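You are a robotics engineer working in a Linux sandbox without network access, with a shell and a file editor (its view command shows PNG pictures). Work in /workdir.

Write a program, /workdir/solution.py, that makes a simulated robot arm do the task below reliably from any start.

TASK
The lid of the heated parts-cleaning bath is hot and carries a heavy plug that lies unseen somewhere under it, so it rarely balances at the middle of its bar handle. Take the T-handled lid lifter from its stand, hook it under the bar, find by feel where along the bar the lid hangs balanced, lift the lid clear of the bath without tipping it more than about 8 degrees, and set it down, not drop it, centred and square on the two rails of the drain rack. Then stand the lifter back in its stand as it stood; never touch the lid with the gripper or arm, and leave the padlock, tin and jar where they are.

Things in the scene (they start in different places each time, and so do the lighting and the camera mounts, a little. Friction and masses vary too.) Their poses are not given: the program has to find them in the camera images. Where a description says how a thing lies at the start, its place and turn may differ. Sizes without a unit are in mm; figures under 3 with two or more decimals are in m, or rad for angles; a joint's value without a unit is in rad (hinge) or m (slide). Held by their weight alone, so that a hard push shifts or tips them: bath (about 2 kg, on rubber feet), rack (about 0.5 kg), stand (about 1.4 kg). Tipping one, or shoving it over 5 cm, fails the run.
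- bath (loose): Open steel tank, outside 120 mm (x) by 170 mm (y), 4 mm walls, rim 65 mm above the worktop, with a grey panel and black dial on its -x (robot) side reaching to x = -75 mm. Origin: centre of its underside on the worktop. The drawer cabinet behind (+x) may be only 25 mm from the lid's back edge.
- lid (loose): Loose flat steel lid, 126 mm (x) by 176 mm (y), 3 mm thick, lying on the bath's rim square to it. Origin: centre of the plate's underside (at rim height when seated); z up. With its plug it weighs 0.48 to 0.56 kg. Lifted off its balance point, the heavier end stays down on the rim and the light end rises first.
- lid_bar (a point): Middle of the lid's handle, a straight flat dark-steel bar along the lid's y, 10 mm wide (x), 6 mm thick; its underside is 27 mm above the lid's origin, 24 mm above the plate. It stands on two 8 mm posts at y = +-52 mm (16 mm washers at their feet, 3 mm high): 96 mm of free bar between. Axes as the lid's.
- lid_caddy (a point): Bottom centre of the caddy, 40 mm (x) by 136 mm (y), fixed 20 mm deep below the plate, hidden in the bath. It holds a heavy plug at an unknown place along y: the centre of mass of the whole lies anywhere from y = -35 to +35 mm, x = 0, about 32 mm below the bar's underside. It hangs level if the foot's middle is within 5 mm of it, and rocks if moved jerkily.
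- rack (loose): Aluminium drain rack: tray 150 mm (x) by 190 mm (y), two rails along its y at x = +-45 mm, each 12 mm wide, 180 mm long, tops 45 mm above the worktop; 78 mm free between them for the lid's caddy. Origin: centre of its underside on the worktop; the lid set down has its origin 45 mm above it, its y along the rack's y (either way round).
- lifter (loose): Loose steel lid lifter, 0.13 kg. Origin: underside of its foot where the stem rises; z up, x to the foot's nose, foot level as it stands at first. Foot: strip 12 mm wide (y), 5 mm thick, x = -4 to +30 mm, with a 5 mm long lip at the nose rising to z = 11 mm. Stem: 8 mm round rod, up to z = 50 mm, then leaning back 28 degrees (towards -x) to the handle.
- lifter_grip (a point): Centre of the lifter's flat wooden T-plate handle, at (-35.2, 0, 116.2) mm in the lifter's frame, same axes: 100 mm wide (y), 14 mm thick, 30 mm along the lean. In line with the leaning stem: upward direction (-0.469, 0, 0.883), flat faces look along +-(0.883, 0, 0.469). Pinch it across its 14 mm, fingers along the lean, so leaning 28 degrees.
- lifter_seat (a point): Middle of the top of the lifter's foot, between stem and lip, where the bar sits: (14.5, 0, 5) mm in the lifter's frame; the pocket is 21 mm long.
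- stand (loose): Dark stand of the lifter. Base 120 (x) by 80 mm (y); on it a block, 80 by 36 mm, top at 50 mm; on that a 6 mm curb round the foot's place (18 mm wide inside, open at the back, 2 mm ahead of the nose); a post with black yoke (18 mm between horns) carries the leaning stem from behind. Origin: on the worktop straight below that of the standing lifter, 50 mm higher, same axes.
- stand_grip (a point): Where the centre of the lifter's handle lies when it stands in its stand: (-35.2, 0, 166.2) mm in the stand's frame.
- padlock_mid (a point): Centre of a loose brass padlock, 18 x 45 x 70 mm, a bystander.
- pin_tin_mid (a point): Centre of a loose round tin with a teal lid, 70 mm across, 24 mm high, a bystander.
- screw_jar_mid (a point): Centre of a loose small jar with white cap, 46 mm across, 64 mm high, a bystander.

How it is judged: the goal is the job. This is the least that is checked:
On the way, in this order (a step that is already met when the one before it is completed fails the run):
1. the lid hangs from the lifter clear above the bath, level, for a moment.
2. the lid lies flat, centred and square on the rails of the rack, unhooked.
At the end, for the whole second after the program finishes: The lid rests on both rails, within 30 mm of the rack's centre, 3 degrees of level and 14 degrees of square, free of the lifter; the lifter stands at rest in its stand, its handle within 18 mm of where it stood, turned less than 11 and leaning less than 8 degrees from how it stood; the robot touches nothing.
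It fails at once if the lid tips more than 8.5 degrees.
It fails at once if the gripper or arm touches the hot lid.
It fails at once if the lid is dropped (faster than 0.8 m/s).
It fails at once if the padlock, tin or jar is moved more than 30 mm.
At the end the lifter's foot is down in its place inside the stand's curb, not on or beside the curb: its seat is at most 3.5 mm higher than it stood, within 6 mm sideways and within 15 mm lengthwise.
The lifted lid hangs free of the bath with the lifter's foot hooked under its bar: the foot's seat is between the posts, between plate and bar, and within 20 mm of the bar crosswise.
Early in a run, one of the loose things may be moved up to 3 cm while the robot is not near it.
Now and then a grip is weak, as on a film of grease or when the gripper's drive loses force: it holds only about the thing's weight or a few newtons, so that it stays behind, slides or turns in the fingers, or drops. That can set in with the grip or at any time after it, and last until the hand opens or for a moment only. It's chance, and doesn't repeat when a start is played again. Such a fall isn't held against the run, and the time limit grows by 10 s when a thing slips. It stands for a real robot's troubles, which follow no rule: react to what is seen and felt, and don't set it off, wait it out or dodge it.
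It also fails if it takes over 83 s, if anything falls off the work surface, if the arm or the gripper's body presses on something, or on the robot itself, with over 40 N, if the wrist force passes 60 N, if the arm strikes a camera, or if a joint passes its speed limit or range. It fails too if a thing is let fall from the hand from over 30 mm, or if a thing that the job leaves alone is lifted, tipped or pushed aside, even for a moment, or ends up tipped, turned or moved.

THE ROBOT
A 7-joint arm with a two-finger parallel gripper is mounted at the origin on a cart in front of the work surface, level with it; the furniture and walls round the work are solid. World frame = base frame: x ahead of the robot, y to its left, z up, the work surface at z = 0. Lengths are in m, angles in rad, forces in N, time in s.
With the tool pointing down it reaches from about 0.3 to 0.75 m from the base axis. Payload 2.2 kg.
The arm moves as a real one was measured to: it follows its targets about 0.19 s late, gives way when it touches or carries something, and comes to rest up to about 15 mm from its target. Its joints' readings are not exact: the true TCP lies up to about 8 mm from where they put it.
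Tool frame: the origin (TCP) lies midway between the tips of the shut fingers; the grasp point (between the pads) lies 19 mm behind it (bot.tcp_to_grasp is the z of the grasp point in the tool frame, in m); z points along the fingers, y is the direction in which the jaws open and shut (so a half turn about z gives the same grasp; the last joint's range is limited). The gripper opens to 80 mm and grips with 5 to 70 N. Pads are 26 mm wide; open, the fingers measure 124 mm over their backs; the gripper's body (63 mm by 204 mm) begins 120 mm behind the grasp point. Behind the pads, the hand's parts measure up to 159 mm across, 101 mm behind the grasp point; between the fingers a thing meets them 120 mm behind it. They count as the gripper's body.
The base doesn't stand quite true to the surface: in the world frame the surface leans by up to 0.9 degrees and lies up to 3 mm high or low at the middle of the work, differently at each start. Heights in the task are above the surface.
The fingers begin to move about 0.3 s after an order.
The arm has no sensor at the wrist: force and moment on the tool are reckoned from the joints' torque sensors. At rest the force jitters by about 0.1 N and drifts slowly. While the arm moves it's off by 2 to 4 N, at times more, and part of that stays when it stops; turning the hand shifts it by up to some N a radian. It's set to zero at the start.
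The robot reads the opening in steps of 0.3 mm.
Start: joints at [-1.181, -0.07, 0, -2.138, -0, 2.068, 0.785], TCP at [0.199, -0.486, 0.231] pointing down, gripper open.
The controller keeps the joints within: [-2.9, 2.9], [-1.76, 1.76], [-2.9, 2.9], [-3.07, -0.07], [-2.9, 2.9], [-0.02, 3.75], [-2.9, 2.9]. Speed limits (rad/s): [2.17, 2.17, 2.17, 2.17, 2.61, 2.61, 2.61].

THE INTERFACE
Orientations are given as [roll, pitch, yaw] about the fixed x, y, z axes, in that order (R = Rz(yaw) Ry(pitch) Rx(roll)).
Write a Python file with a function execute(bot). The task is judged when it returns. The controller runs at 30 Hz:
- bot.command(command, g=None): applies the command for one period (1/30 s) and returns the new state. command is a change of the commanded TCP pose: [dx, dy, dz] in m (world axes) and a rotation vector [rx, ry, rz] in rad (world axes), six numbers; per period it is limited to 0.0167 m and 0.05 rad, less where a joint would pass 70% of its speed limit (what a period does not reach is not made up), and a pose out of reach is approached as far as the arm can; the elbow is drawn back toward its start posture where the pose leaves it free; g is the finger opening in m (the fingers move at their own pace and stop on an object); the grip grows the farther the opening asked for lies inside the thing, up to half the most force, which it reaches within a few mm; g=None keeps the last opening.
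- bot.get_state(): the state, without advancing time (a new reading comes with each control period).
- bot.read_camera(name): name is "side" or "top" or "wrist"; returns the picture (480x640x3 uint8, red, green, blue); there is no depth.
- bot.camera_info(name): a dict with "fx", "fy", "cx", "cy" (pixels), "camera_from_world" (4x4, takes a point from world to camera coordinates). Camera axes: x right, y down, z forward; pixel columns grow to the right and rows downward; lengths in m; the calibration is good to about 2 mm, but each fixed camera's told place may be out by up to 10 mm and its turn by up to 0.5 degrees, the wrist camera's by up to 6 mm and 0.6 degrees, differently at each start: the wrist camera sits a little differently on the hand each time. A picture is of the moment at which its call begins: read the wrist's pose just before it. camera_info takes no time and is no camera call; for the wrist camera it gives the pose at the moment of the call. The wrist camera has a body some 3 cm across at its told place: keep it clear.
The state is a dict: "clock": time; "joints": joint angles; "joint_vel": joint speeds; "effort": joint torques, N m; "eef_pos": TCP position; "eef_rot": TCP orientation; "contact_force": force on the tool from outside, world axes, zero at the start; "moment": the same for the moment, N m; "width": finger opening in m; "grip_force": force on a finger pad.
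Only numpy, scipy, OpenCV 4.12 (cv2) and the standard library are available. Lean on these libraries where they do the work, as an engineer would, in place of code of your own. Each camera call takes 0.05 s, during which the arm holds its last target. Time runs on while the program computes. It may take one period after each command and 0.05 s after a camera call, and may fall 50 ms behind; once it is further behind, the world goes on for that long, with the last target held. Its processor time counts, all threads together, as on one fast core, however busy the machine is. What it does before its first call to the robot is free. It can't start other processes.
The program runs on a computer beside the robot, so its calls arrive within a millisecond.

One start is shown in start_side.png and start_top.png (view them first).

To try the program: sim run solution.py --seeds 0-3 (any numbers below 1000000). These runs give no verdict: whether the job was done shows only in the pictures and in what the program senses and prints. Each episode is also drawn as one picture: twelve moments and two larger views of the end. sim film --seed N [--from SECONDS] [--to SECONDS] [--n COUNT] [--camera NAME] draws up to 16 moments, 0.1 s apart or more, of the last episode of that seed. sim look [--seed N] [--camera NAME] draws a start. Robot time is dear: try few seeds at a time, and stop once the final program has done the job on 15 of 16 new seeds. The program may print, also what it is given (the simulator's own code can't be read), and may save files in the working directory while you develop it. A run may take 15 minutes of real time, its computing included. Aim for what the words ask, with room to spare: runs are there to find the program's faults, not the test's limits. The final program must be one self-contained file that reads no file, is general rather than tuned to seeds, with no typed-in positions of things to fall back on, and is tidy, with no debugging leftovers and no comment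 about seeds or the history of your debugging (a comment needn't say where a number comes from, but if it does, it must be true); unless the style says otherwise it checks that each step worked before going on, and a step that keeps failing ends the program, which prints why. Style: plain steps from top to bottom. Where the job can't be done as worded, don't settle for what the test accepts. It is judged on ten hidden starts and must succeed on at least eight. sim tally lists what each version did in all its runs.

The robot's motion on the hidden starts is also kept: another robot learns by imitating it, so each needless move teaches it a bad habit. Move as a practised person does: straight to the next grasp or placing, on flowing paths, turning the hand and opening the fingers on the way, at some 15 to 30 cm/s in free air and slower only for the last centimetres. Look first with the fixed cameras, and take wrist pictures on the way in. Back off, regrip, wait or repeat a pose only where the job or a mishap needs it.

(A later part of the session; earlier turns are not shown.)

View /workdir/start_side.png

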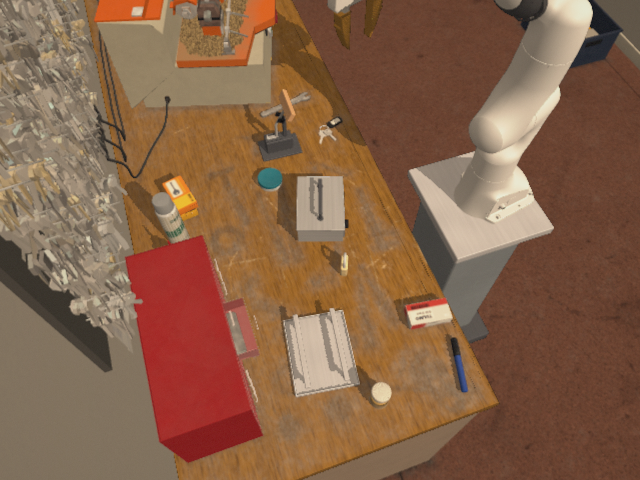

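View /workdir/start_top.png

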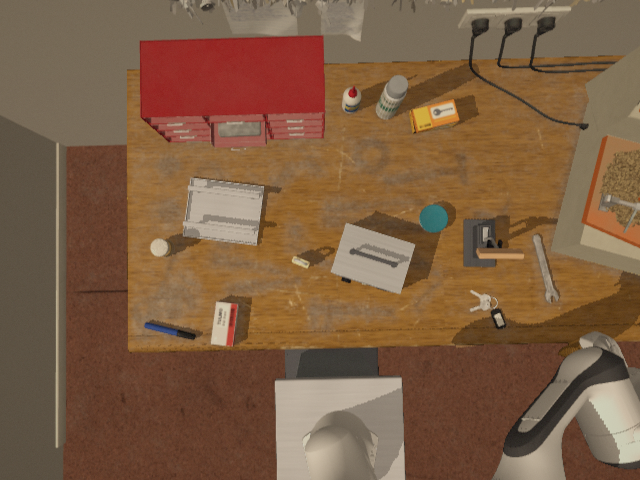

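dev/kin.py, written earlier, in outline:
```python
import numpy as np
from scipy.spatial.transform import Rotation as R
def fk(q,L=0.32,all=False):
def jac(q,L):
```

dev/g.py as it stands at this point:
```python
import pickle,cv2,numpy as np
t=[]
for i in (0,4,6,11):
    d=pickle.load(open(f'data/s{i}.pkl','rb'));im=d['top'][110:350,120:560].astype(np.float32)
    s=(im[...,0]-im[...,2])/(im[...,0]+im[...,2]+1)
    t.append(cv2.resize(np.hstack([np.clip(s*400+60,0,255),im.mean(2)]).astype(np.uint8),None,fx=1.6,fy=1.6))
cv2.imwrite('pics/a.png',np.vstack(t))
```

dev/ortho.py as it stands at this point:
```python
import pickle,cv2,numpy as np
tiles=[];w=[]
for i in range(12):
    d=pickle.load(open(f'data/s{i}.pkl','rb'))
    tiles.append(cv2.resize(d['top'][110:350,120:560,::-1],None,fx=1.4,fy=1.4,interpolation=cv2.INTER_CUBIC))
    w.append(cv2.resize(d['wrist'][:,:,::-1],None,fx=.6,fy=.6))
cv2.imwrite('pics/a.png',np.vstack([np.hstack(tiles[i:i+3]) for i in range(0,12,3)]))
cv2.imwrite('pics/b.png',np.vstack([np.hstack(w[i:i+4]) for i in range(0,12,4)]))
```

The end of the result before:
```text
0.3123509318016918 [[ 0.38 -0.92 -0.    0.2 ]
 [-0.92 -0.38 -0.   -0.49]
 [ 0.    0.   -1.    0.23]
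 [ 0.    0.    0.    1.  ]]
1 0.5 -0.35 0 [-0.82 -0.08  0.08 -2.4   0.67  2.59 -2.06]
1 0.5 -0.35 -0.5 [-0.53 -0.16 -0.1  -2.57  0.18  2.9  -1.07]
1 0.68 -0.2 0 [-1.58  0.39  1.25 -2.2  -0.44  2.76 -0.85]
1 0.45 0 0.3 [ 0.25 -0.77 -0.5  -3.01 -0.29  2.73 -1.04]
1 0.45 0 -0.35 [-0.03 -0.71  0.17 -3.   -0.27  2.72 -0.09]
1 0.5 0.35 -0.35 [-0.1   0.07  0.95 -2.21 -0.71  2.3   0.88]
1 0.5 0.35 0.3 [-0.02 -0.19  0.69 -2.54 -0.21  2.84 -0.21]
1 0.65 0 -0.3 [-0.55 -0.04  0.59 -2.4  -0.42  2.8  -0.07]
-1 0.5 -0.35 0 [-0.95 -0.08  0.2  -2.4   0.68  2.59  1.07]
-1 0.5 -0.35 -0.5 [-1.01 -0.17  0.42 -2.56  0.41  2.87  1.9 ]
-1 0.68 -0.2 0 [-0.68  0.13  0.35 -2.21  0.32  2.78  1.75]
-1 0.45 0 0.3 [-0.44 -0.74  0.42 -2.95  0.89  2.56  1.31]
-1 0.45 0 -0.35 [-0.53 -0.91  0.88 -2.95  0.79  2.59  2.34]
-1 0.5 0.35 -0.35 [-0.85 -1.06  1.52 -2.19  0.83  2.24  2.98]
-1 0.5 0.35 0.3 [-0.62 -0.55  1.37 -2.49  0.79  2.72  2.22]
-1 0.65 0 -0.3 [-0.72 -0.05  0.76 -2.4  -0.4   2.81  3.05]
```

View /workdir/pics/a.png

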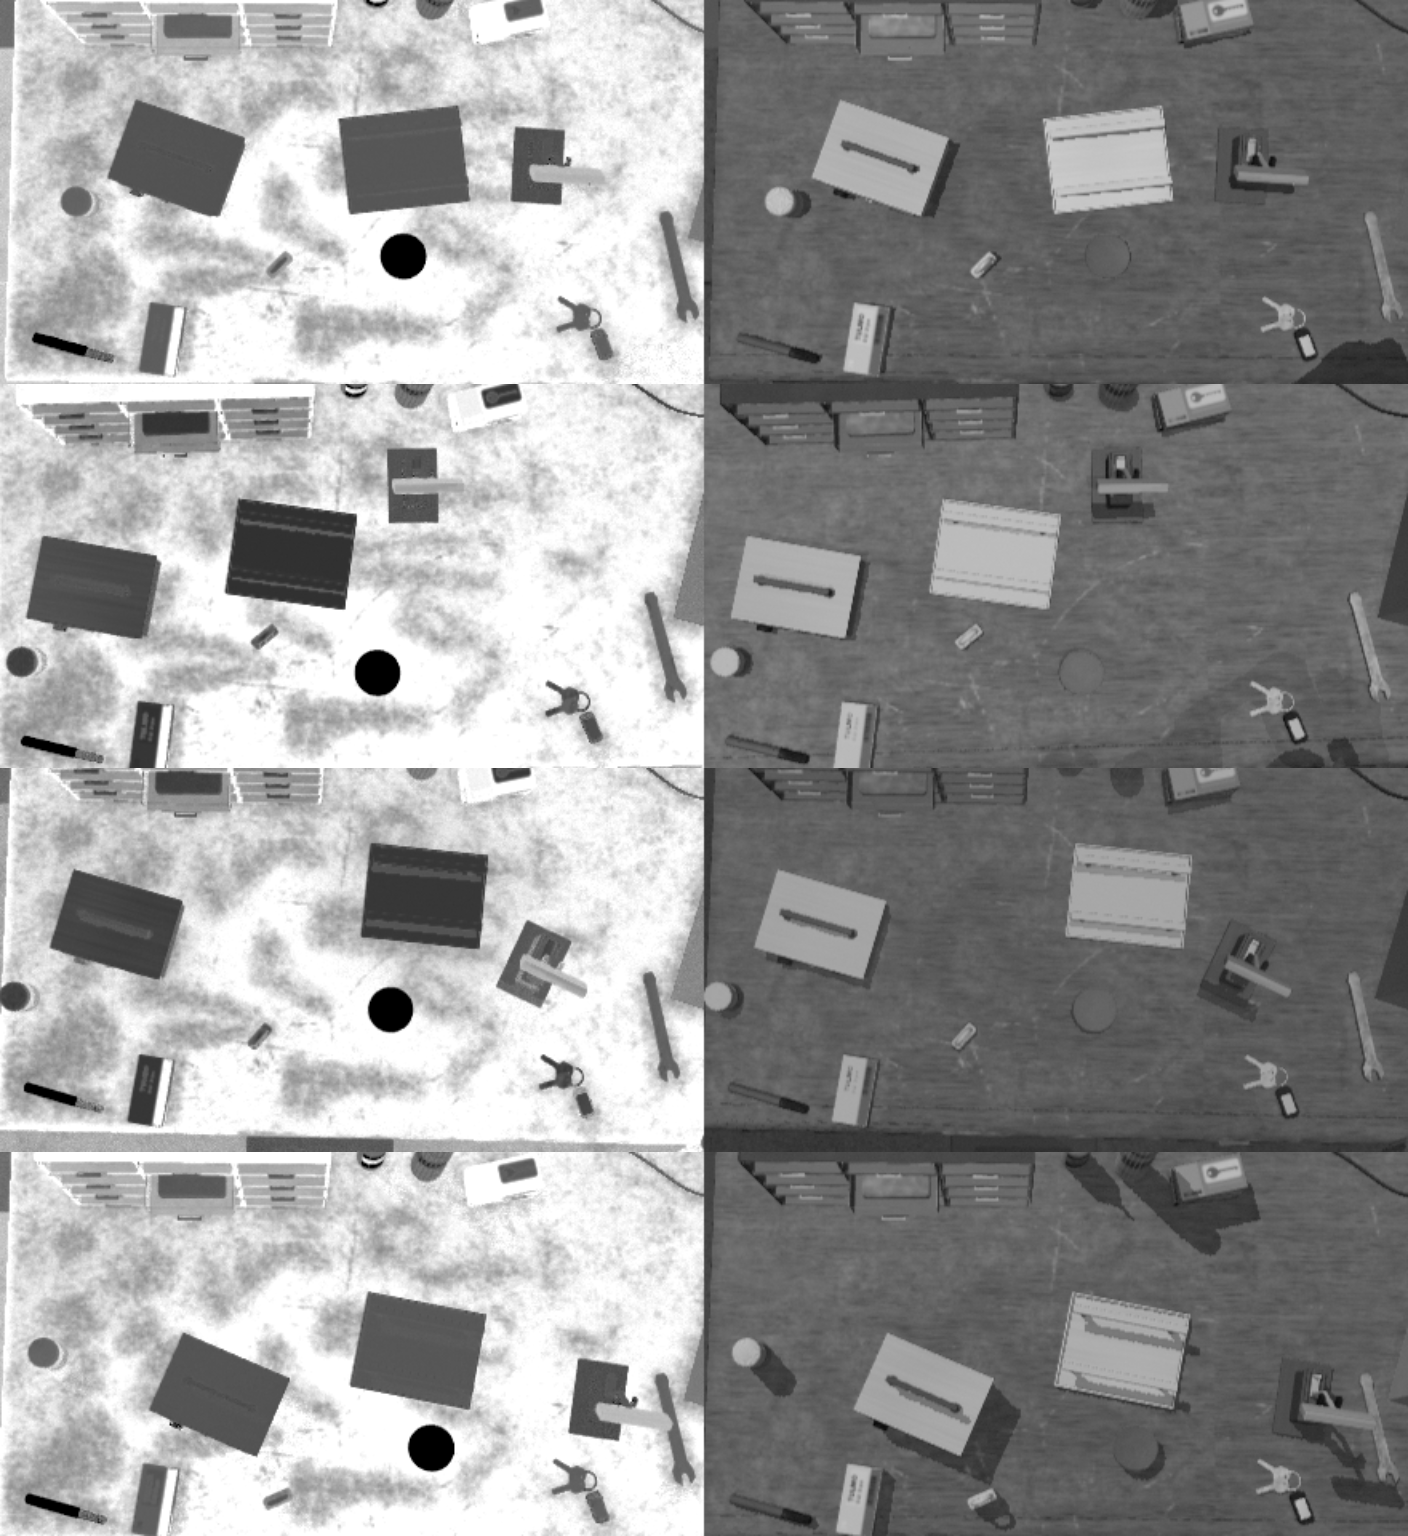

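```bash
cd /workdir; cat > dev/v0.py <<'E'
import cv2,numpy as np
from scipy.spatial.transform import Rotation as Rot
cv2.setNumThreads(1)
def pose(p=(0,0,0),rv=(0,0,0)):
    T=np.eye(4);T[:3,:3]=Rot.from_rotvec(rv).as_matrix();T[:3,3]=p;return T
def Kof(i): return np.array([[i['fx'],0,i['cx']],[0,i['fy'],i['cy']],[0,0,1]])
def feats(im):
    f=im.astype(np.float32);r,b=f[...,0],f[...,2]
    return (r-b)/(r+b+1), f.mean(2)
def ortho(f,info,z,x0,y0,n,res,bv=0):
    C=np.array(info['camera_from_world'])
    H=Kof(info)@C[:3]@np.array([[res,0,x0],[0,res,y0],[0,0,z],[0,0,1]])
    return cv2.warpPerspective(f,H,n,flags=cv2.INTER_LINEAR|cv2.WARP_INVERSE_MAP,borderValue=bv)
def rect(sz,yaw,res,h):
    v,u=np.mgrid[-h:h+1,-h:h+1]*res
    a=u*np.cos(yaw)+v*np.sin(yaw);b=-u*np.sin(yaw)+v*np.cos(yaw)
    return (np.clip((sz[0]/2-abs(a))/res+.5,0,1)*np.clip((sz[1]/2-abs(b))/res+.5,0,1)).astype(np.float32)
def find(im,info,kind):
    c,g=feats(im);metal=np.clip((0.27-c)/0.1,0,1)
    sz,z={'lid':((.126,.176),.068),'rack':((.15,.19),.008),'stand':((.12,.08),.008)}[kind]
    res=.004;x0,y0=.2,-.6;n=(175,300)
    M=ortho(metal,info,z,x0,y0,n,res);G=ortho(g,info,z+(.03 if kind=='lid' else 0),x0,y0,n,res)
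    best=(-9,)
    for yaw in np.radians(np.arange(-60,61,4)):
        a=rect(sz,yaw,res,34);b=rect(np.add(sz,.024),yaw,res,34)-a
        s=cv2.filter2D(M,-1,a/a.sum()-b/b.sum())
        if kind!='stand':
            a=rect((.01,.1),yaw,res,16);b=rect((.05,.1),yaw,res,16)-a
            bar=np.clip(cv2.filter2D(np.log(G+5),-1,b/b.sum()-a/a.sum()),0,.4)
            s=s+bar if kind=='lid' else s-bar
        _,m,_,l=cv2.minMaxLoc(s)
        if m>best[0]: best=(m,x0+l[0]*res,y0+l[1]*res,yaw)
    return best
if __name__=='__main__':
    import pickle,time
    for i in range(12):
        d=pickle.load(open(f'data/s{i}.pkl','rb'));t=time.time()
        print(i,*[np.round(find(d['top'],d['top_info'],k),3) for k in('lid','rack','stand')],round(time.time()-t,2))
E
python3 dev/v0.py
```

```text
0 [ 1.161  0.576  0.256 -0.349] [ 0.841  0.58   0.268 -0.349] [ 0.755  0.572 -0.304 -0.07 ] 1.62
1 [1.271 0.5   0.088 0.209] [ 0.854  0.576  0.312 -0.07 ] [ 0.764  0.56  -0.364 -0.419] 1.33
2 [ 1.075  0.612  0.32  -0.14 ] [ 0.86   0.54  -0.116 -0.209] [ 0.737  0.524 -0.356  0.   ] 1.3
3 [ 1.122  0.628 -0.076 -0.349] [ 0.869  0.636 -0.08  -0.349] [ 0.736  0.592 -0.344 -0.349] 1.53
4 [ 1.202  0.52   0.36  -0.209] [ 0.869  0.568  0.06  -0.14 ] [ 0.715  0.668 -0.136 -0.07 ] 1.39
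5 [ 1.248  0.48   0.004 -0.07 ] [ 0.871  0.476  0.    -0.07 ] [ 0.725  0.648 -0.212 -0.279] 1.31
6 [ 1.134  0.552  0.332 -0.279] [ 0.818  0.616 -0.152 -0.07 ] [ 0.728  0.512 -0.328 -0.419] 1.36
7 [ 1.201  0.588  0.088 -0.349] [ 0.852  0.588  0.088 -0.349] [ 0.767  0.468 -0.392  0.   ] 1.46
8 [ 1.203  0.592  0.22  -0.14 ] [ 0.875  0.592  0.228 -0.14 ] [ 0.761  0.448 -0.288 -0.349] 1.47
9 [ 1.221  0.556 -0.036  0.14 ] [0.863 0.552 0.308 0.209] [ 0.758  0.512 -0.368 -0.279] 1.41
10 [ 1.213  0.588  0.156 -0.349] [ 0.856  0.628 -0.148  0.14 ] [ 0.747  0.52  -0.32  -0.419] 1.38
11 [ 1.269  0.444  0.18  -0.419] [ 0.855  0.52  -0.128 -0.209] [ 0.79   0.444 -0.408 -0.14 ] 1.42
```

```bash
cd /workdir; cat > dev/ex1.py <<'E'
import sys,pickle
sys.path.insert(0,'/workdir/dev')
E
sed -n '1,/^if __name__/p' dev/v0.py | head -n -1 >> dev/ex1.py
cat >> dev/ex1.py <<'E'
def execute(bot):
    log=[];pics=[]
    s=bot.get_state()
    def tcp(s):
        T=np.eye(4);T[:3,:3]=Rot.from_euler('xyz',s['eef_rot']).as_matrix();T[:3,3]=s['eef_pos'];return T
    ref=tcp(s);vel=np.zeros(6)
    def diff(A,B): return np.r_[A[:3,3]-B[:3,3],Rot.from_matrix(A[:3,:3]@B[:3,:3].T).as_rotvec()]
    def step(d,g=None):
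        ref[:3,3]+=d[:3];ref[:3,:3]=Rot.from_rotvec(d[3:]).as_matrix()@ref[:3,:3]
        s=bot.command(d,g);log.append((ref.copy(),s))
    def go(G,v=.25,w=1.3,blend=0,g=None):
        sc=np.r_[[v]*3,[w]*3];tau=.4
        while True:
            e=diff(G,ref)/sc;D=np.linalg.norm(e)
            if D<=max(blend,1e-4):break
            want=e/D*min(1,np.sqrt(1.6*D/tau),D*30)
            dv=want-vel/sc;dv*=min(1,1/30/tau/max(1e-9,np.linalg.norm(dv)))
            vel[:]+=dv*sc;step(vel/30,g)
        if not blend: vel[:]=0
    def wait(t):
        for i in range(int(t*30)):step(np.zeros(6))
    def pic(tag,n='wrist'):
        pics.append((tag,n,bot.get_state(),bot.camera_info(n),bot.read_camera(n)))
    z=np.array([.469,0,-.883]);z/=np.linalg.norm(z);x=np.array([0,1.,0])
    GR=np.eye(4);GR[:3,:3]=np.c_[x,np.cross(z,x),z];GR[:3,3]=np.array([-.0352,0,.1162])+.0189*z
    S=pose((.572,-.304,.05),(0,0,-.07));Lid=pose((.576,.256,.065),(0,0,-.349));Rk=pose((.54,-.116,0.045))
    pic('start','top');pic('start','side');pic('start')
    go(S@GR@pose((0,0,-.12)));wait(.8);pic('s120')
    go(S@GR@pose((0,0,-.06)));wait(.8);pic('s60')
    go(pose((0,0,.10))@S@GR,blend=.2)
    H=Lid@pose((-.03,0,.06))@GR
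    go(H,g=.014);wait(.8);pic('lid');pic('lid','top');pic('lid','side')
    go(pose((0,0,-.02))@H,v=.02);wait(.6)
    go(H,v=.01);wait(.6)
    go(pose((0,.02,0))@H,v=.02);wait(.6)
    go(H,v=.02);wait(.6)
    pickle.dump((log,pics),open('/workdir/data/ex1.pkl','wb'))
E
sim run dev/ex1.py --seeds 0
cat > dev/plot.py <<'E'
import cv2,numpy as np
def plot(t,rows,fn='pics/a.png',W=1700,H=210):
    out=[];cols=[(0,0,220),(0,160,0),(220,0,0),(0,160,200),(180,0,180),(160,160,0),(0,0,0)]
    for name,Y in rows:
        Y=np.array(Y,float).reshape(len(t),-1);im=np.full((H,W,3),255,np.uint8);lo,hi=np.nanmin(Y),np.nanmax(Y)+1e-9
        X=lambda a:60+(a-t[0])/(t[-1]-t[0])*(W-70);Z=lambda a:H-12-(a-lo)/(hi-lo)*(H-24)
        st=10**np.floor(np.log10((hi-lo)/2));st*=2 if (hi-lo)/st>10 else 1
        for v in np.arange(np.ceil(lo/st)*st,hi,st):
            cv2.line(im,(60,int(Z(v))),(W,int(Z(v))),(225,)*3);cv2.putText(im,'%.3g'%round(v,6),(2,int(Z(v))+4),0,.4,(0,0,0))
        for v in np.arange(np.ceil(t[0]),t[-1]):
            cv2.line(im,(int(X(v)),0),(int(X(v)),H),(225,)*3);cv2.putText(im,'%d'%v,(int(X(v)),H-2),0,.4,(0,0,0))
        for k in range(Y.shape[1]): cv2.polylines(im,[np.c_[X(np.array(t)),Z(Y[:,k])].astype(np.int32)],False,cols[k],1,cv2.LINE_AA)
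        cv2.putText(im,name,(70,14),0,.5,(0,0,0));im[-1]=0;out.append(im)
    cv2.imwrite(fn,np.vstack(out))
E
cat > dev/p1.py <<'E'
import pickle,cv2,numpy as np
from plot import plot
from scipy.spatial.transform import Rotation as R
log,pics=pickle.load(open('data/ex1.pkl','rb'))
g=lambda k:np.array([s[k] for r,s in log]);t=g('clock');ref=np.array([r[:3,3] for r,s in log])
re=np.array([(R.from_euler('xyz',s['eef_rot'])*R.from_matrix(log[max(0,i-5)][0][:3,:3]).inv()).as_rotvec() for i,(r,s) in enumerate(log)])
rd=np.array([np.interp(t-.19,t,ref[:,k]) for k in range(3)]).T
plot(t,[('pos',g('eef_pos')),('err mm',(g('eef_pos')-rd)*1e3),('rot err',np.degrees(re)),('F',g('contact_force')),('M',g('moment')),('qd',g('joint_vel')),('w',g('width'))])
ims=[p[4][...,::-1] for p in pics[3:7]]
cv2.imwrite('pics/b.png',cv2.resize(np.vstack([np.hstack(ims[:2]),np.hstack(ims[2:])]),None,fx=1.4,fy=1.4))
E
python3 dev/p1.py
```

View /workdir/pics/a.png

View /workdir/pics/b.png

```text
seed 0: ran (19.55 s, 0.05 s of it while the program computed)
  peaks (forces smoothed over 0.04 s; joint_speed as a share of its limit): {'wrist_N': 1.14, 'joint_speed': 0.45}
seed 0 drawn, picture: /workdir/pics/film_13_0.png
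1 run
```

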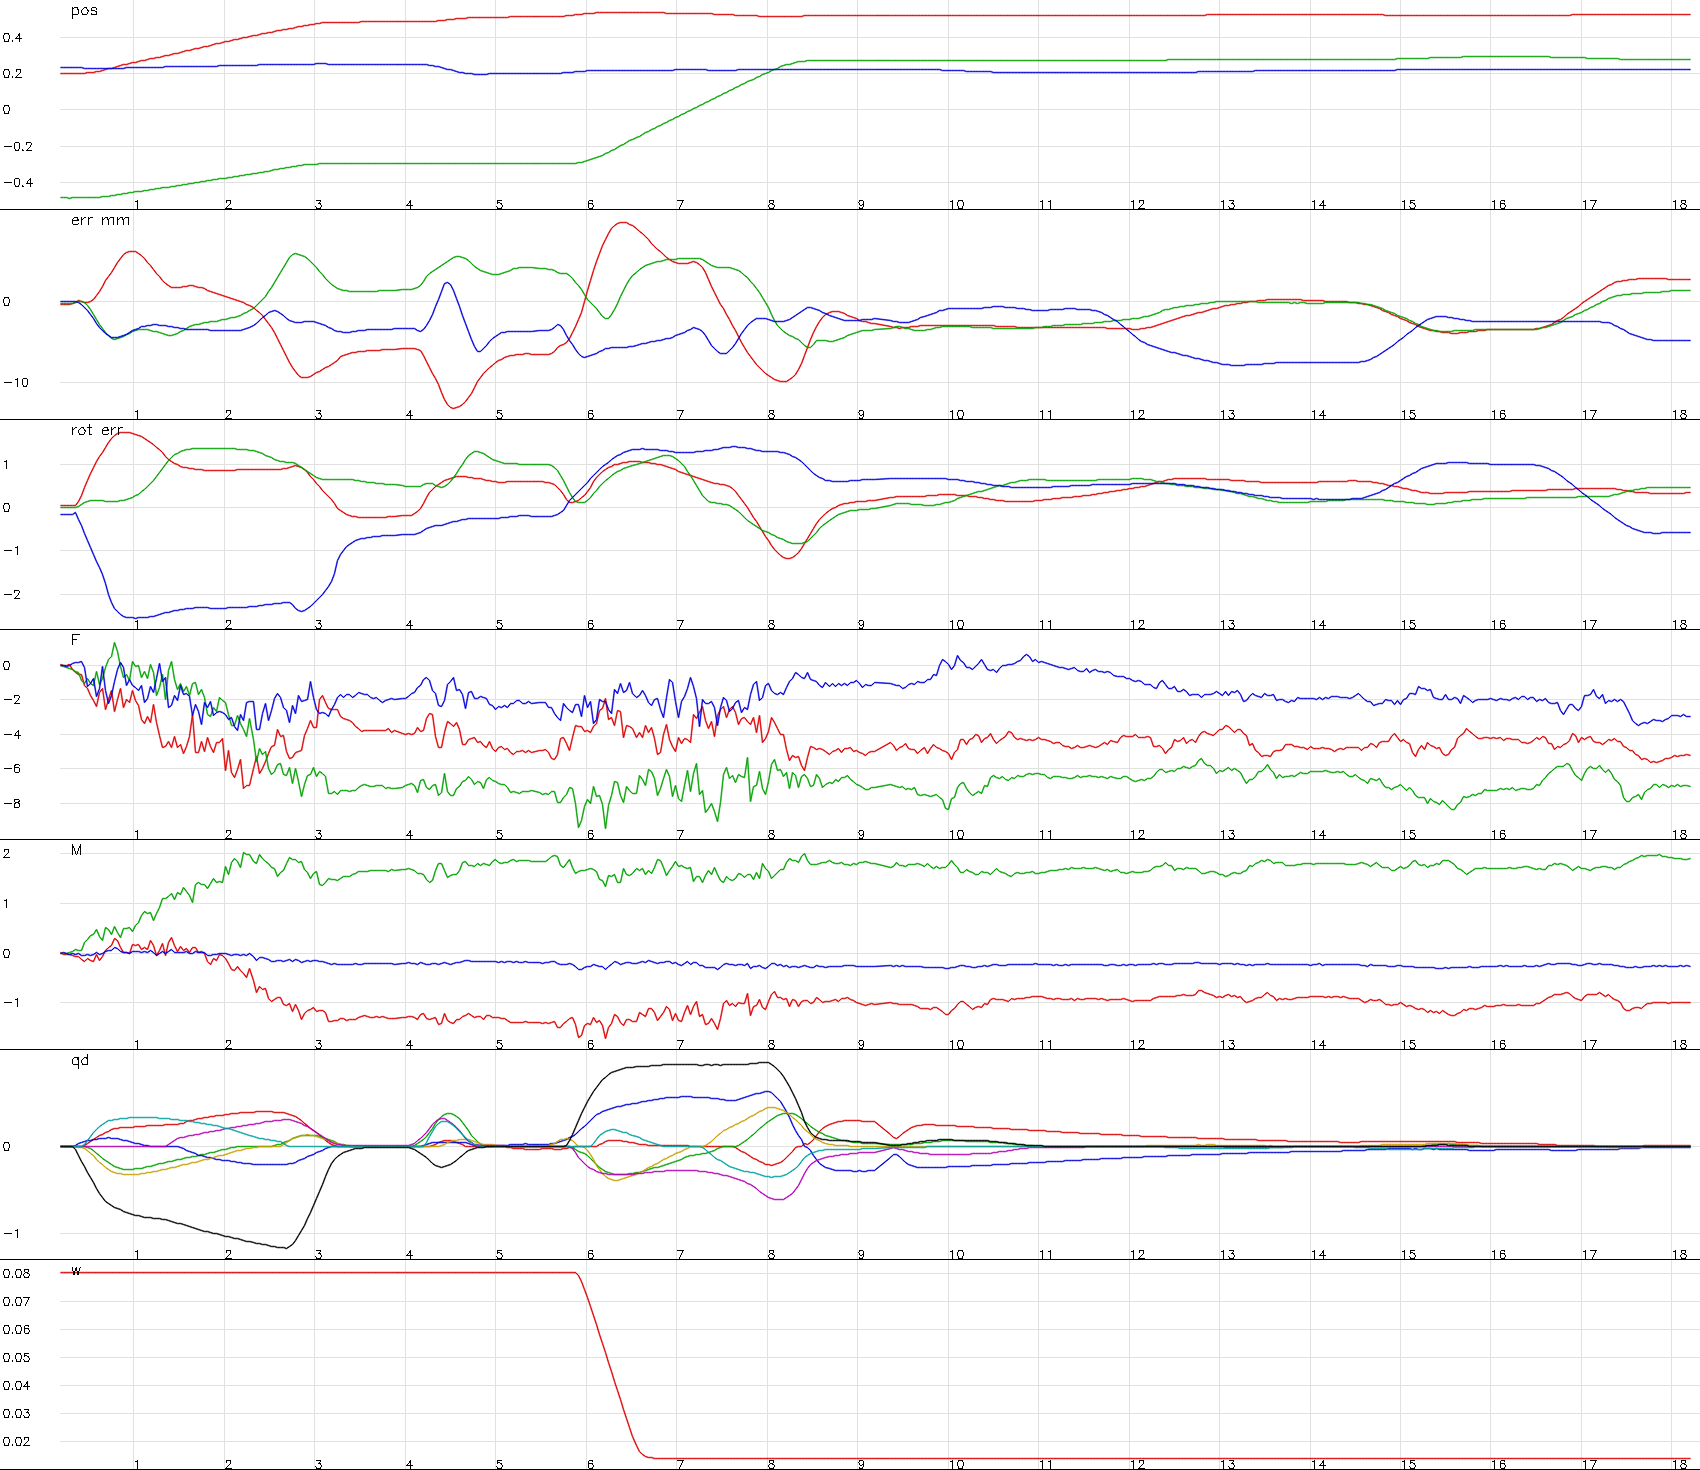

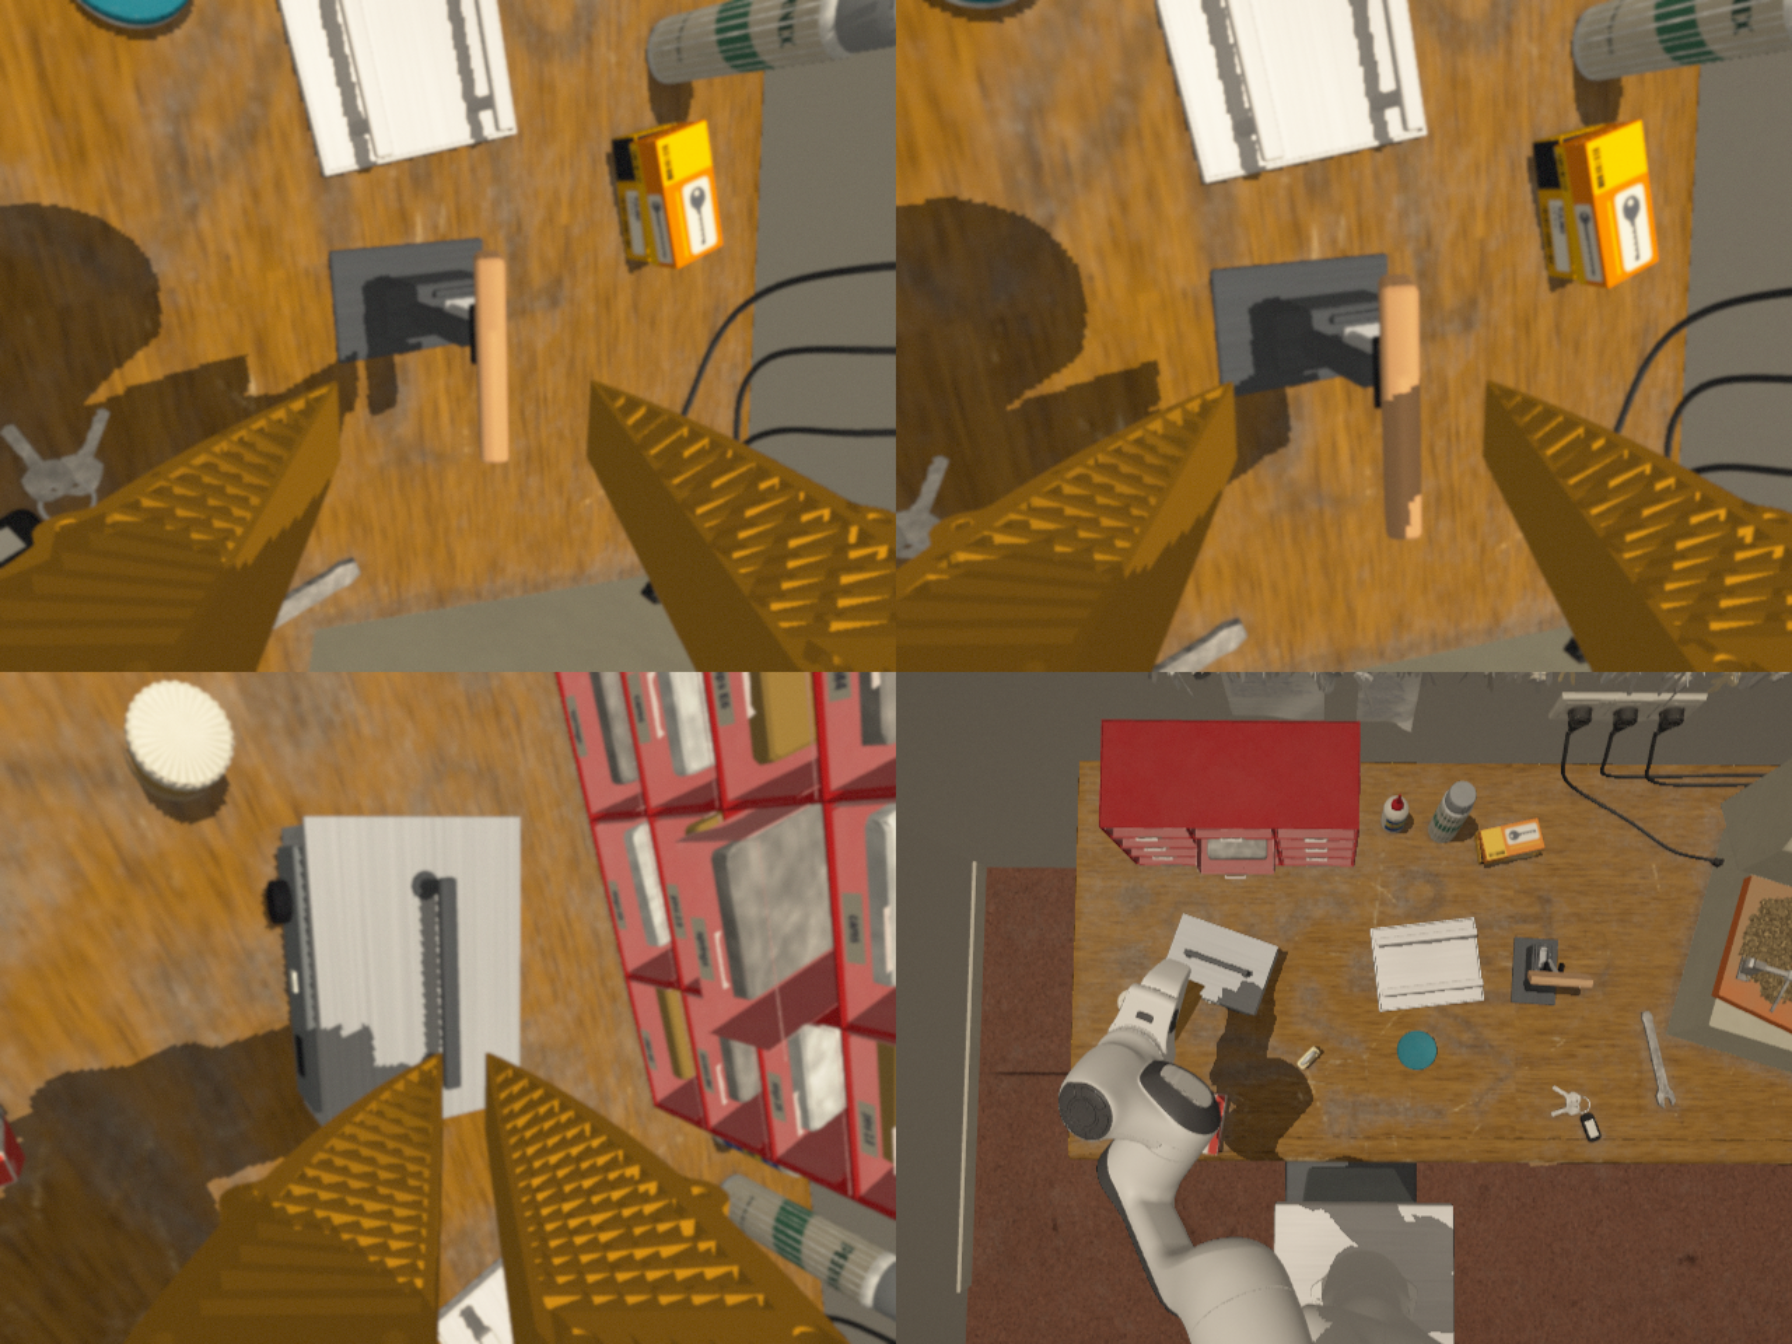

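```bash
cd /workdir; cat > dev/z.py <<'E'
import pickle,cv2,numpy as np
from v0 import *
log,pics=pickle.load(open('data/ex1.pkl','rb'))
a=pics[4][4][160:400,200:460];c,g=feats(a);b=pics[5][4][90:330,180:440];c2,_=feats(b)
f=lambda c:np.dstack([np.clip(c*280,0,255).astype(np.uint8)]*3)
cv2.imwrite('pics/a.png',cv2.resize(np.vstack([np.hstack([(255*(a[...,::-1]/255)**.7).astype(np.uint8),f(c)]),np.hstack([b[...,::-1],f(c2)])]),None,fx=3.4,fy=3.4,interpolation=cv2.INTER_CUBIC))
t=[]
for i in range(12):
    d=pickle.load(open(f'data/s{i}.pkl','rb'));c,_=feats(d['wrist']);t.append(np.hstack([d['wrist'][240:400,170:470,::-1],f(c)[240:400,170:470]]))
cv2.imwrite('pics/b.png',np.vstack([np.hstack(t[i:i+3]) for i in range(0,12,3)]))
E
python3 dev/z.py
```

View /workdir/pics/a.png

View /workdir/pics/b.png

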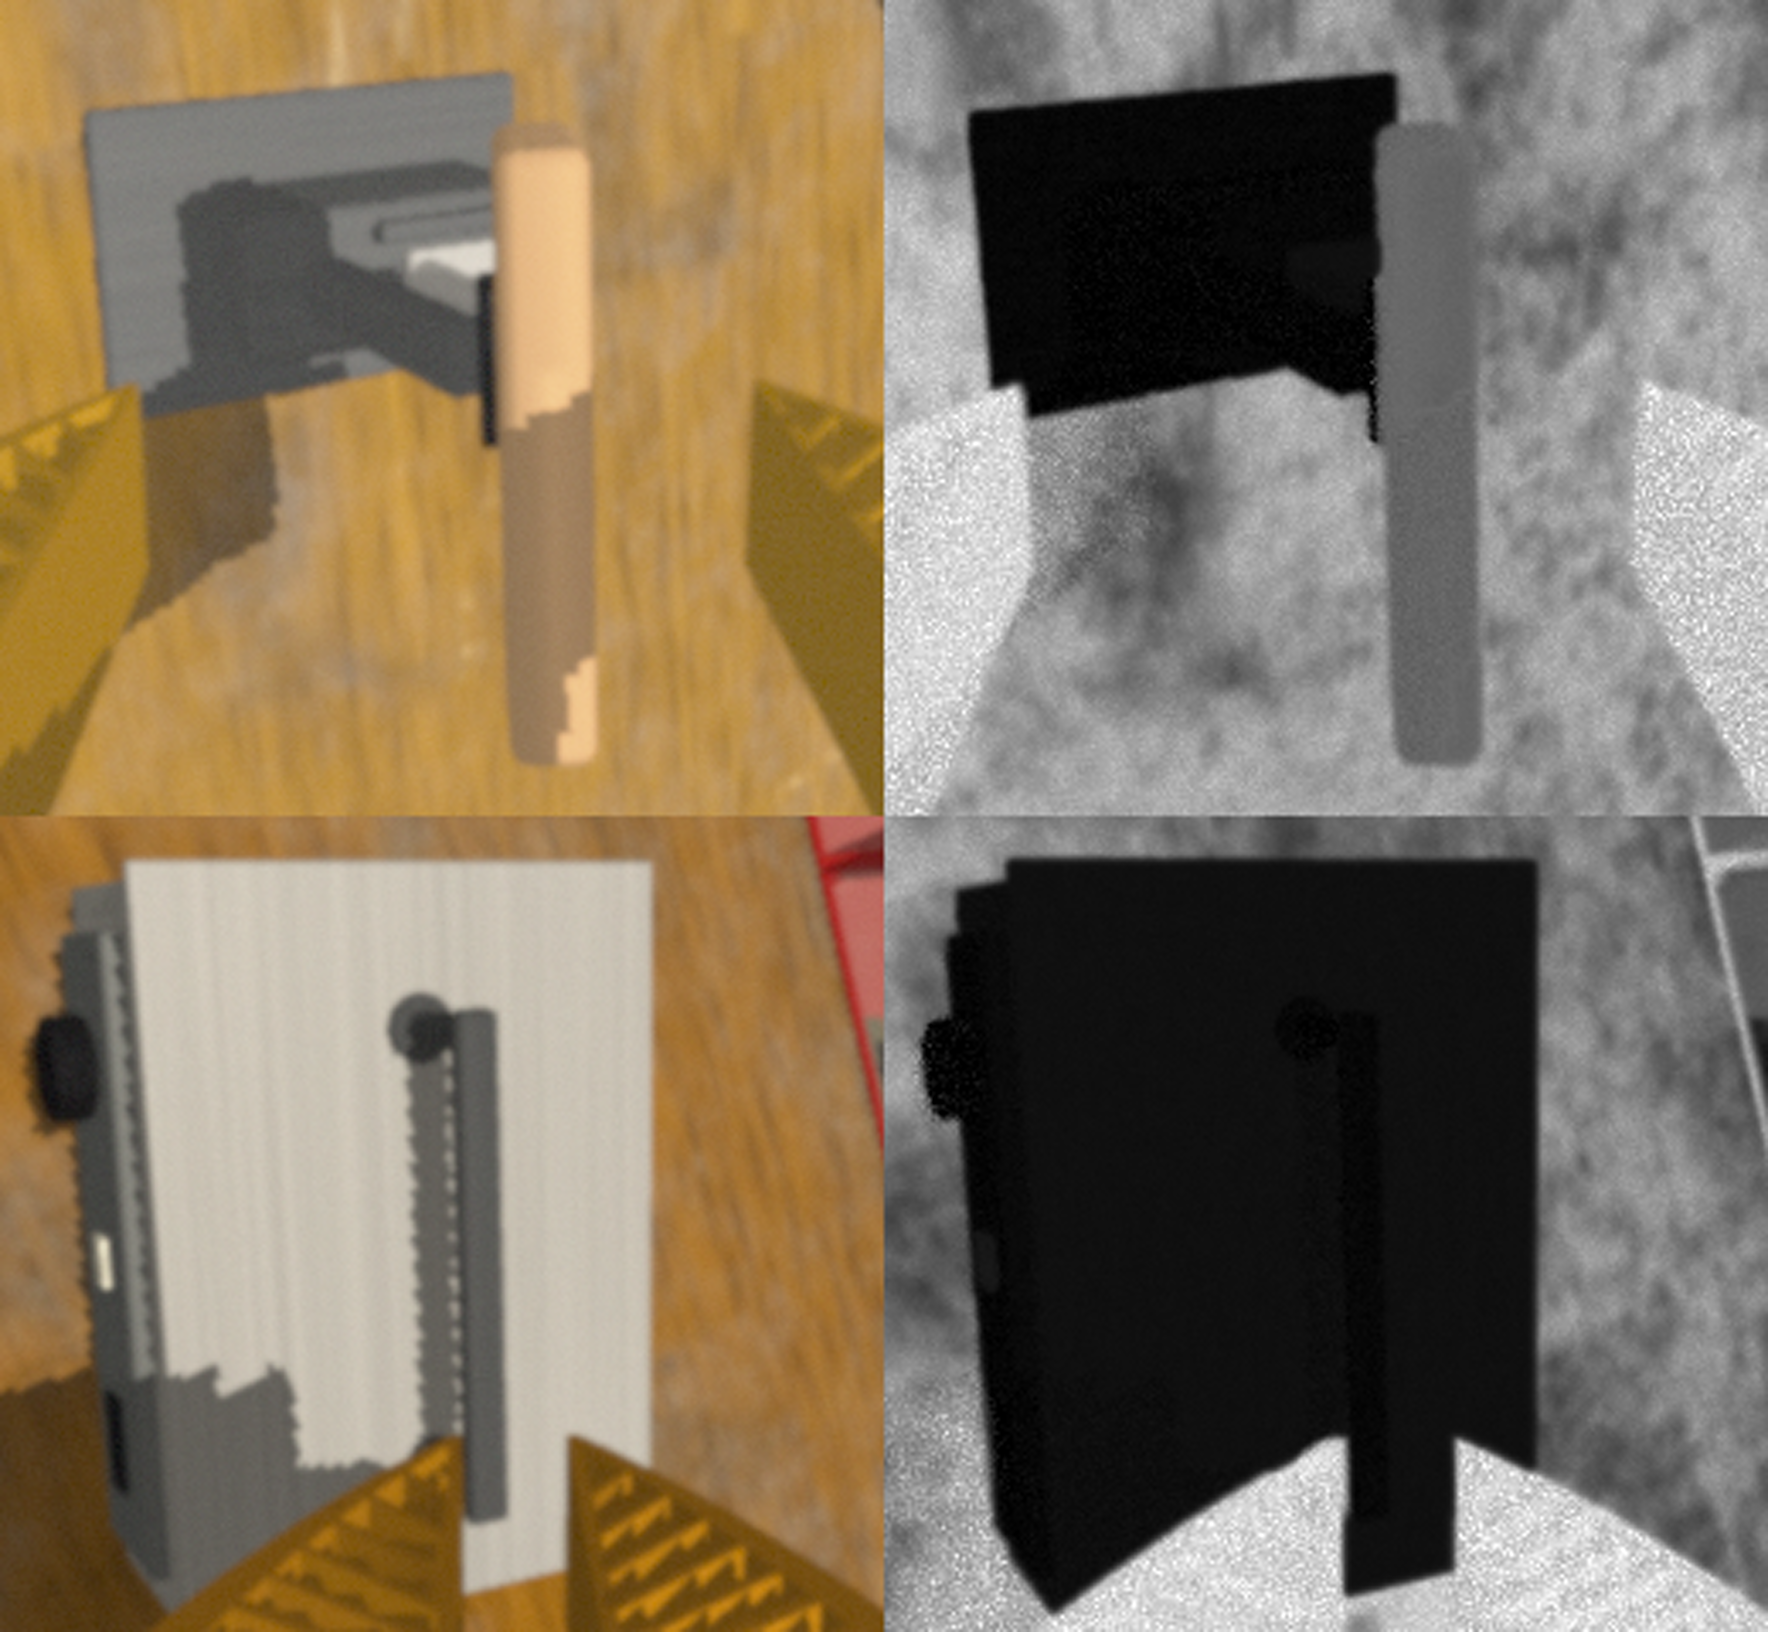

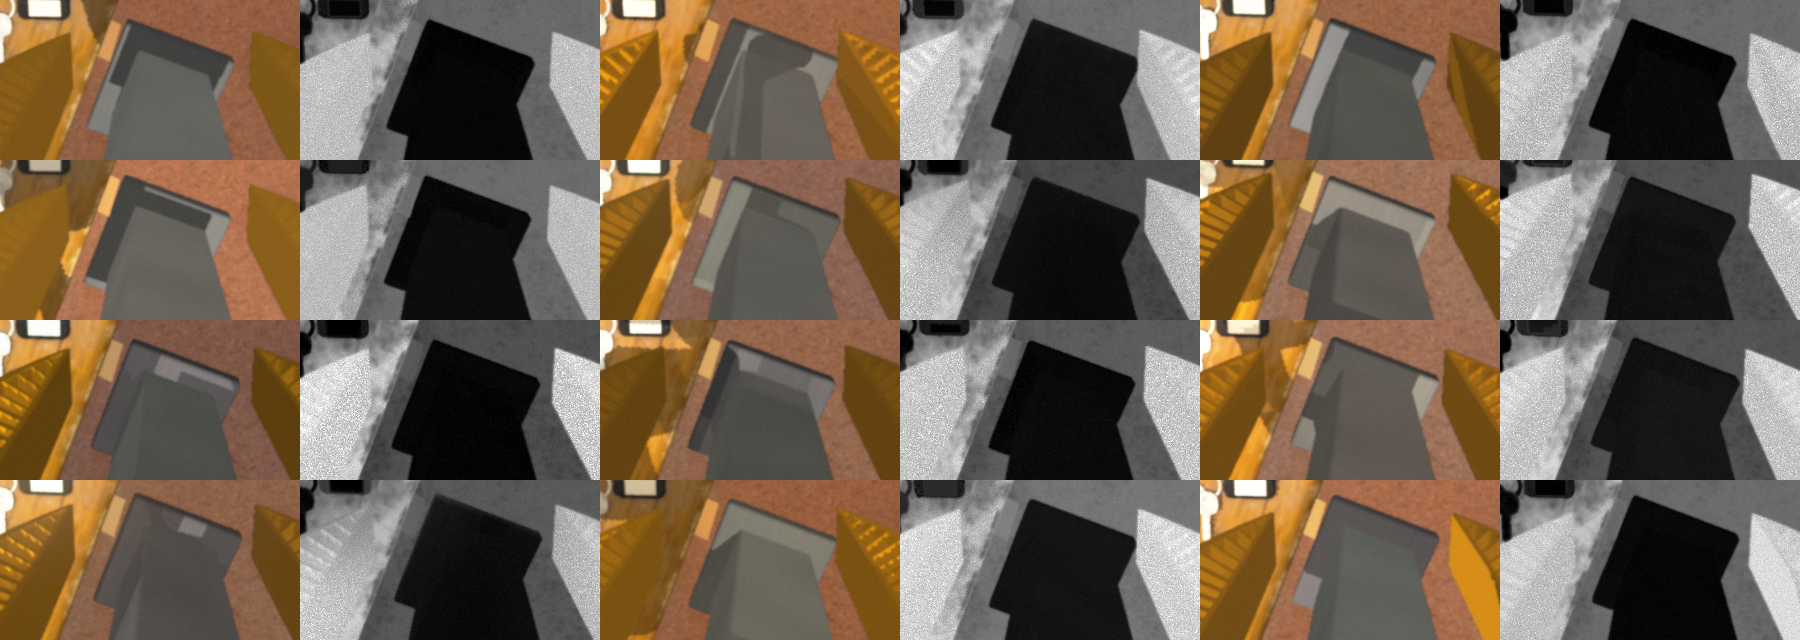

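```bash
cd /workdir; cat > dev/id.py <<'E'
import pickle,numpy as np
from scipy import signal,optimize
log,pics=pickle.load(open('data/ex1.pkl','rb'))
g=lambda k:np.array([s[k] for r,s in log]);t=g('clock');ref=np.array([r[:3,3] for r,s in log]);y=g('eef_pos')
tt=np.arange(t[0],9,.005);U=np.array([np.interp(tt,t,ref[:,k]) for k in range(3)]).T;Y=np.array([np.interp(tt,t,y[:,k]) for k in range(3)]).T
for k in range(3):
  def f(p):
    u=np.interp(tt-p[0],tt,U[:,k])-U[0,k]
    o=signal.lsim(([1],[p[2]**2,p[1],1]),u,tt-tt[0])[1]
    return np.diff(o-Y[:,k])*200
  r=optimize.least_squares(f,[.05,.12,.05]);print(r.x,np.std(r.fun))
import kin
from scipy.spatial.transform import Rotation as R
for i in (0,100,200,400):
    s=log[i][1];print(np.round(s['joints'],2),(kin.fk(s['joints'],.312)[:3,3]-s['eef_pos']).round(4))
E
python3 dev/id.py
cat > dev/fing.py <<'E'
import pickle,cv2,numpy as np
from v0 import *
from scipy.optimize import least_squares
# finger inner-face edges in start pictures
def tcp(s):
    T=np.eye(4);T[:3,:3]=Rot.from_euler('xyz',s['eef_rot']).as_matrix();T[:3,3]=s['eef_pos'];return T
for i in range(12):
    d=pickle.load(open(f'data/s{i}.pkl','rb'));c,_=feats(cv2.GaussianBlur(d['wrist'],(0,0),.8));K=Kof(d['wrist_info'])
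    X=np.linalg.inv(np.array(d['wrist_info']['camera_from_world'])@tcp(d['state']))
    sub=c[240:,390:];th=(np.median(c[240:260,400:460])+np.median(c[400:440,540:600]))/2
    m=(sub>th).astype(np.uint8);cs=max(cv2.findContours(m,0,1)[0],key=cv2.contourArea)
    P=cv2.approxPolyDP(cs,1.5,True)[:,0]+[390,240]
    r=(X[:3,:3]@np.linalg.inv(K)@np.c_[P,np.ones(len(P))].T).T
    Q=X[:3,3]+r*((.0402-X[1,3])/r[:,1])[:,None]
    print(i,P.tolist(),(Q[:3,[0,2]]*1e3).round(1).tolist())
E
python3 dev/fing.py
```

```text
[0.05327914 0.14247756 0.10894792] 0.012703672616326035
[0.03613109 0.14553398 0.11494747] 0.008009652307746003
[0.07070943 0.13953082 0.10845354] 0.0059346362855542765
[-1.18 -0.07  0.   -2.14  0.    2.07  0.78] [ 0.     -0.      0.0003]
[-0.44 -0.25 -0.18 -2.44  0.37  2.58 -1.6 ] [-0.0001  0.      0.0003]
[-0.41 -0.34  0.34 -2.64  0.2   2.77 -0.85] [-0.0001  0.      0.0003]
[ 0.39 -0.05  0.23 -2.27 -0.59  2.43  0.6 ] [-0.0001  0.      0.0003]
0 [[422, 274], [420, 327], [497, 479], [639, 479], [639, 367], [610, 360], [552, 328], [476, 292], [430, 274]] [[11.1, -8.9], [-12.5, -10.8], [-11.4, -96.9]]
1 [[410, 271], [409, 325], [475, 479], [639, 479], [639, 390], [625, 380], [626, 372], [622, 367], [607, 360], [583, 355], [547, 333], [477, 297], [430, 277]] [[4.3, 16.0], [-22.3, 12.0], [-23.3, -84.1]]
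2 [[421, 274], [418, 327], [489, 479], [639, 479], [639, 378], [635, 374], [621, 367], [597, 362], [523, 319], [458, 288]] [[10.4, -7.1], [-14.3, -7.1], [-15.4, -92.6]]
3 [[420, 267], [418, 321], [497, 479], [639, 479], [639, 358], [605, 350], [554, 322], [510, 301], [451, 276], [423, 266]] [[12.8, -4.5], [-11.7, -6.4], [-11.4, -96.9]]
4 [[417, 259], [415, 311], [499, 479], [567, 479], [569, 469], [582, 459], [639, 458], [639, 361], [629, 355], [629, 347], [625, 343], [610, 337], [590, 334], [501, 290], [449, 269]] [[14.4, 2.1], [-10.0, 0.5], [-10.5, -97.9]]
5 [[422, 255], [419, 308], [509, 479], [583, 479], [585, 469], [599, 458], [639, 458], [639, 340], [622, 334], [600, 330], [562, 310], [495, 280], [442, 260]] [[18.9, -7.0], [-5.3, -6.9], [-6.2, -102.6]]
6 [[425, 269], [423, 324], [503, 479], [639, 479], [639, 360], [617, 356], [520, 306], [449, 276]] [[14.8, -13.6], [-8.8, -15.7], [-8.7, -99.8]]
7 [[416, 267], [414, 320], [488, 479], [639, 479], [639, 364], [625, 355], [598, 350], [547, 322], [475, 288], [421, 267]] [[10.3, 3.3], [-14.9, 1.6], [-15.9, -92.1]]
8 [[416, 270], [413, 323], [482, 479], [639, 479], [639, 385], [635, 382], [635, 373], [631, 368], [619, 362], [597, 358], [494, 302], [445, 280]] [[9.0, 3.0], [-17.3, 3.4], [-19.2, -88.5]]
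9 [[427, 266], [423, 318], [504, 479], [639, 479], [639, 358], [610, 351], [581, 334], [517, 302], [449, 273]] [[17.1, -16.7], [-6.4, -15.1], [-8.3, -100.3]]
10 [[408, 270], [406, 322], [474, 479], [639, 479], [639, 392], [615, 375], [616, 367], [613, 363], [596, 355], [577, 352], [523, 320], [473, 295], [419, 272]] [[3.2, 20.8], [-24.2, 19.5], [-23.9, -83.4]]
11 [[422, 275], [419, 327], [490, 479], [639, 479], [639, 375], [627, 367], [593, 358], [543, 328], [481, 297], [431, 276]] [[10.6, -9.0], [-13.4, -8.9], [-14.9, -93.2]]
```

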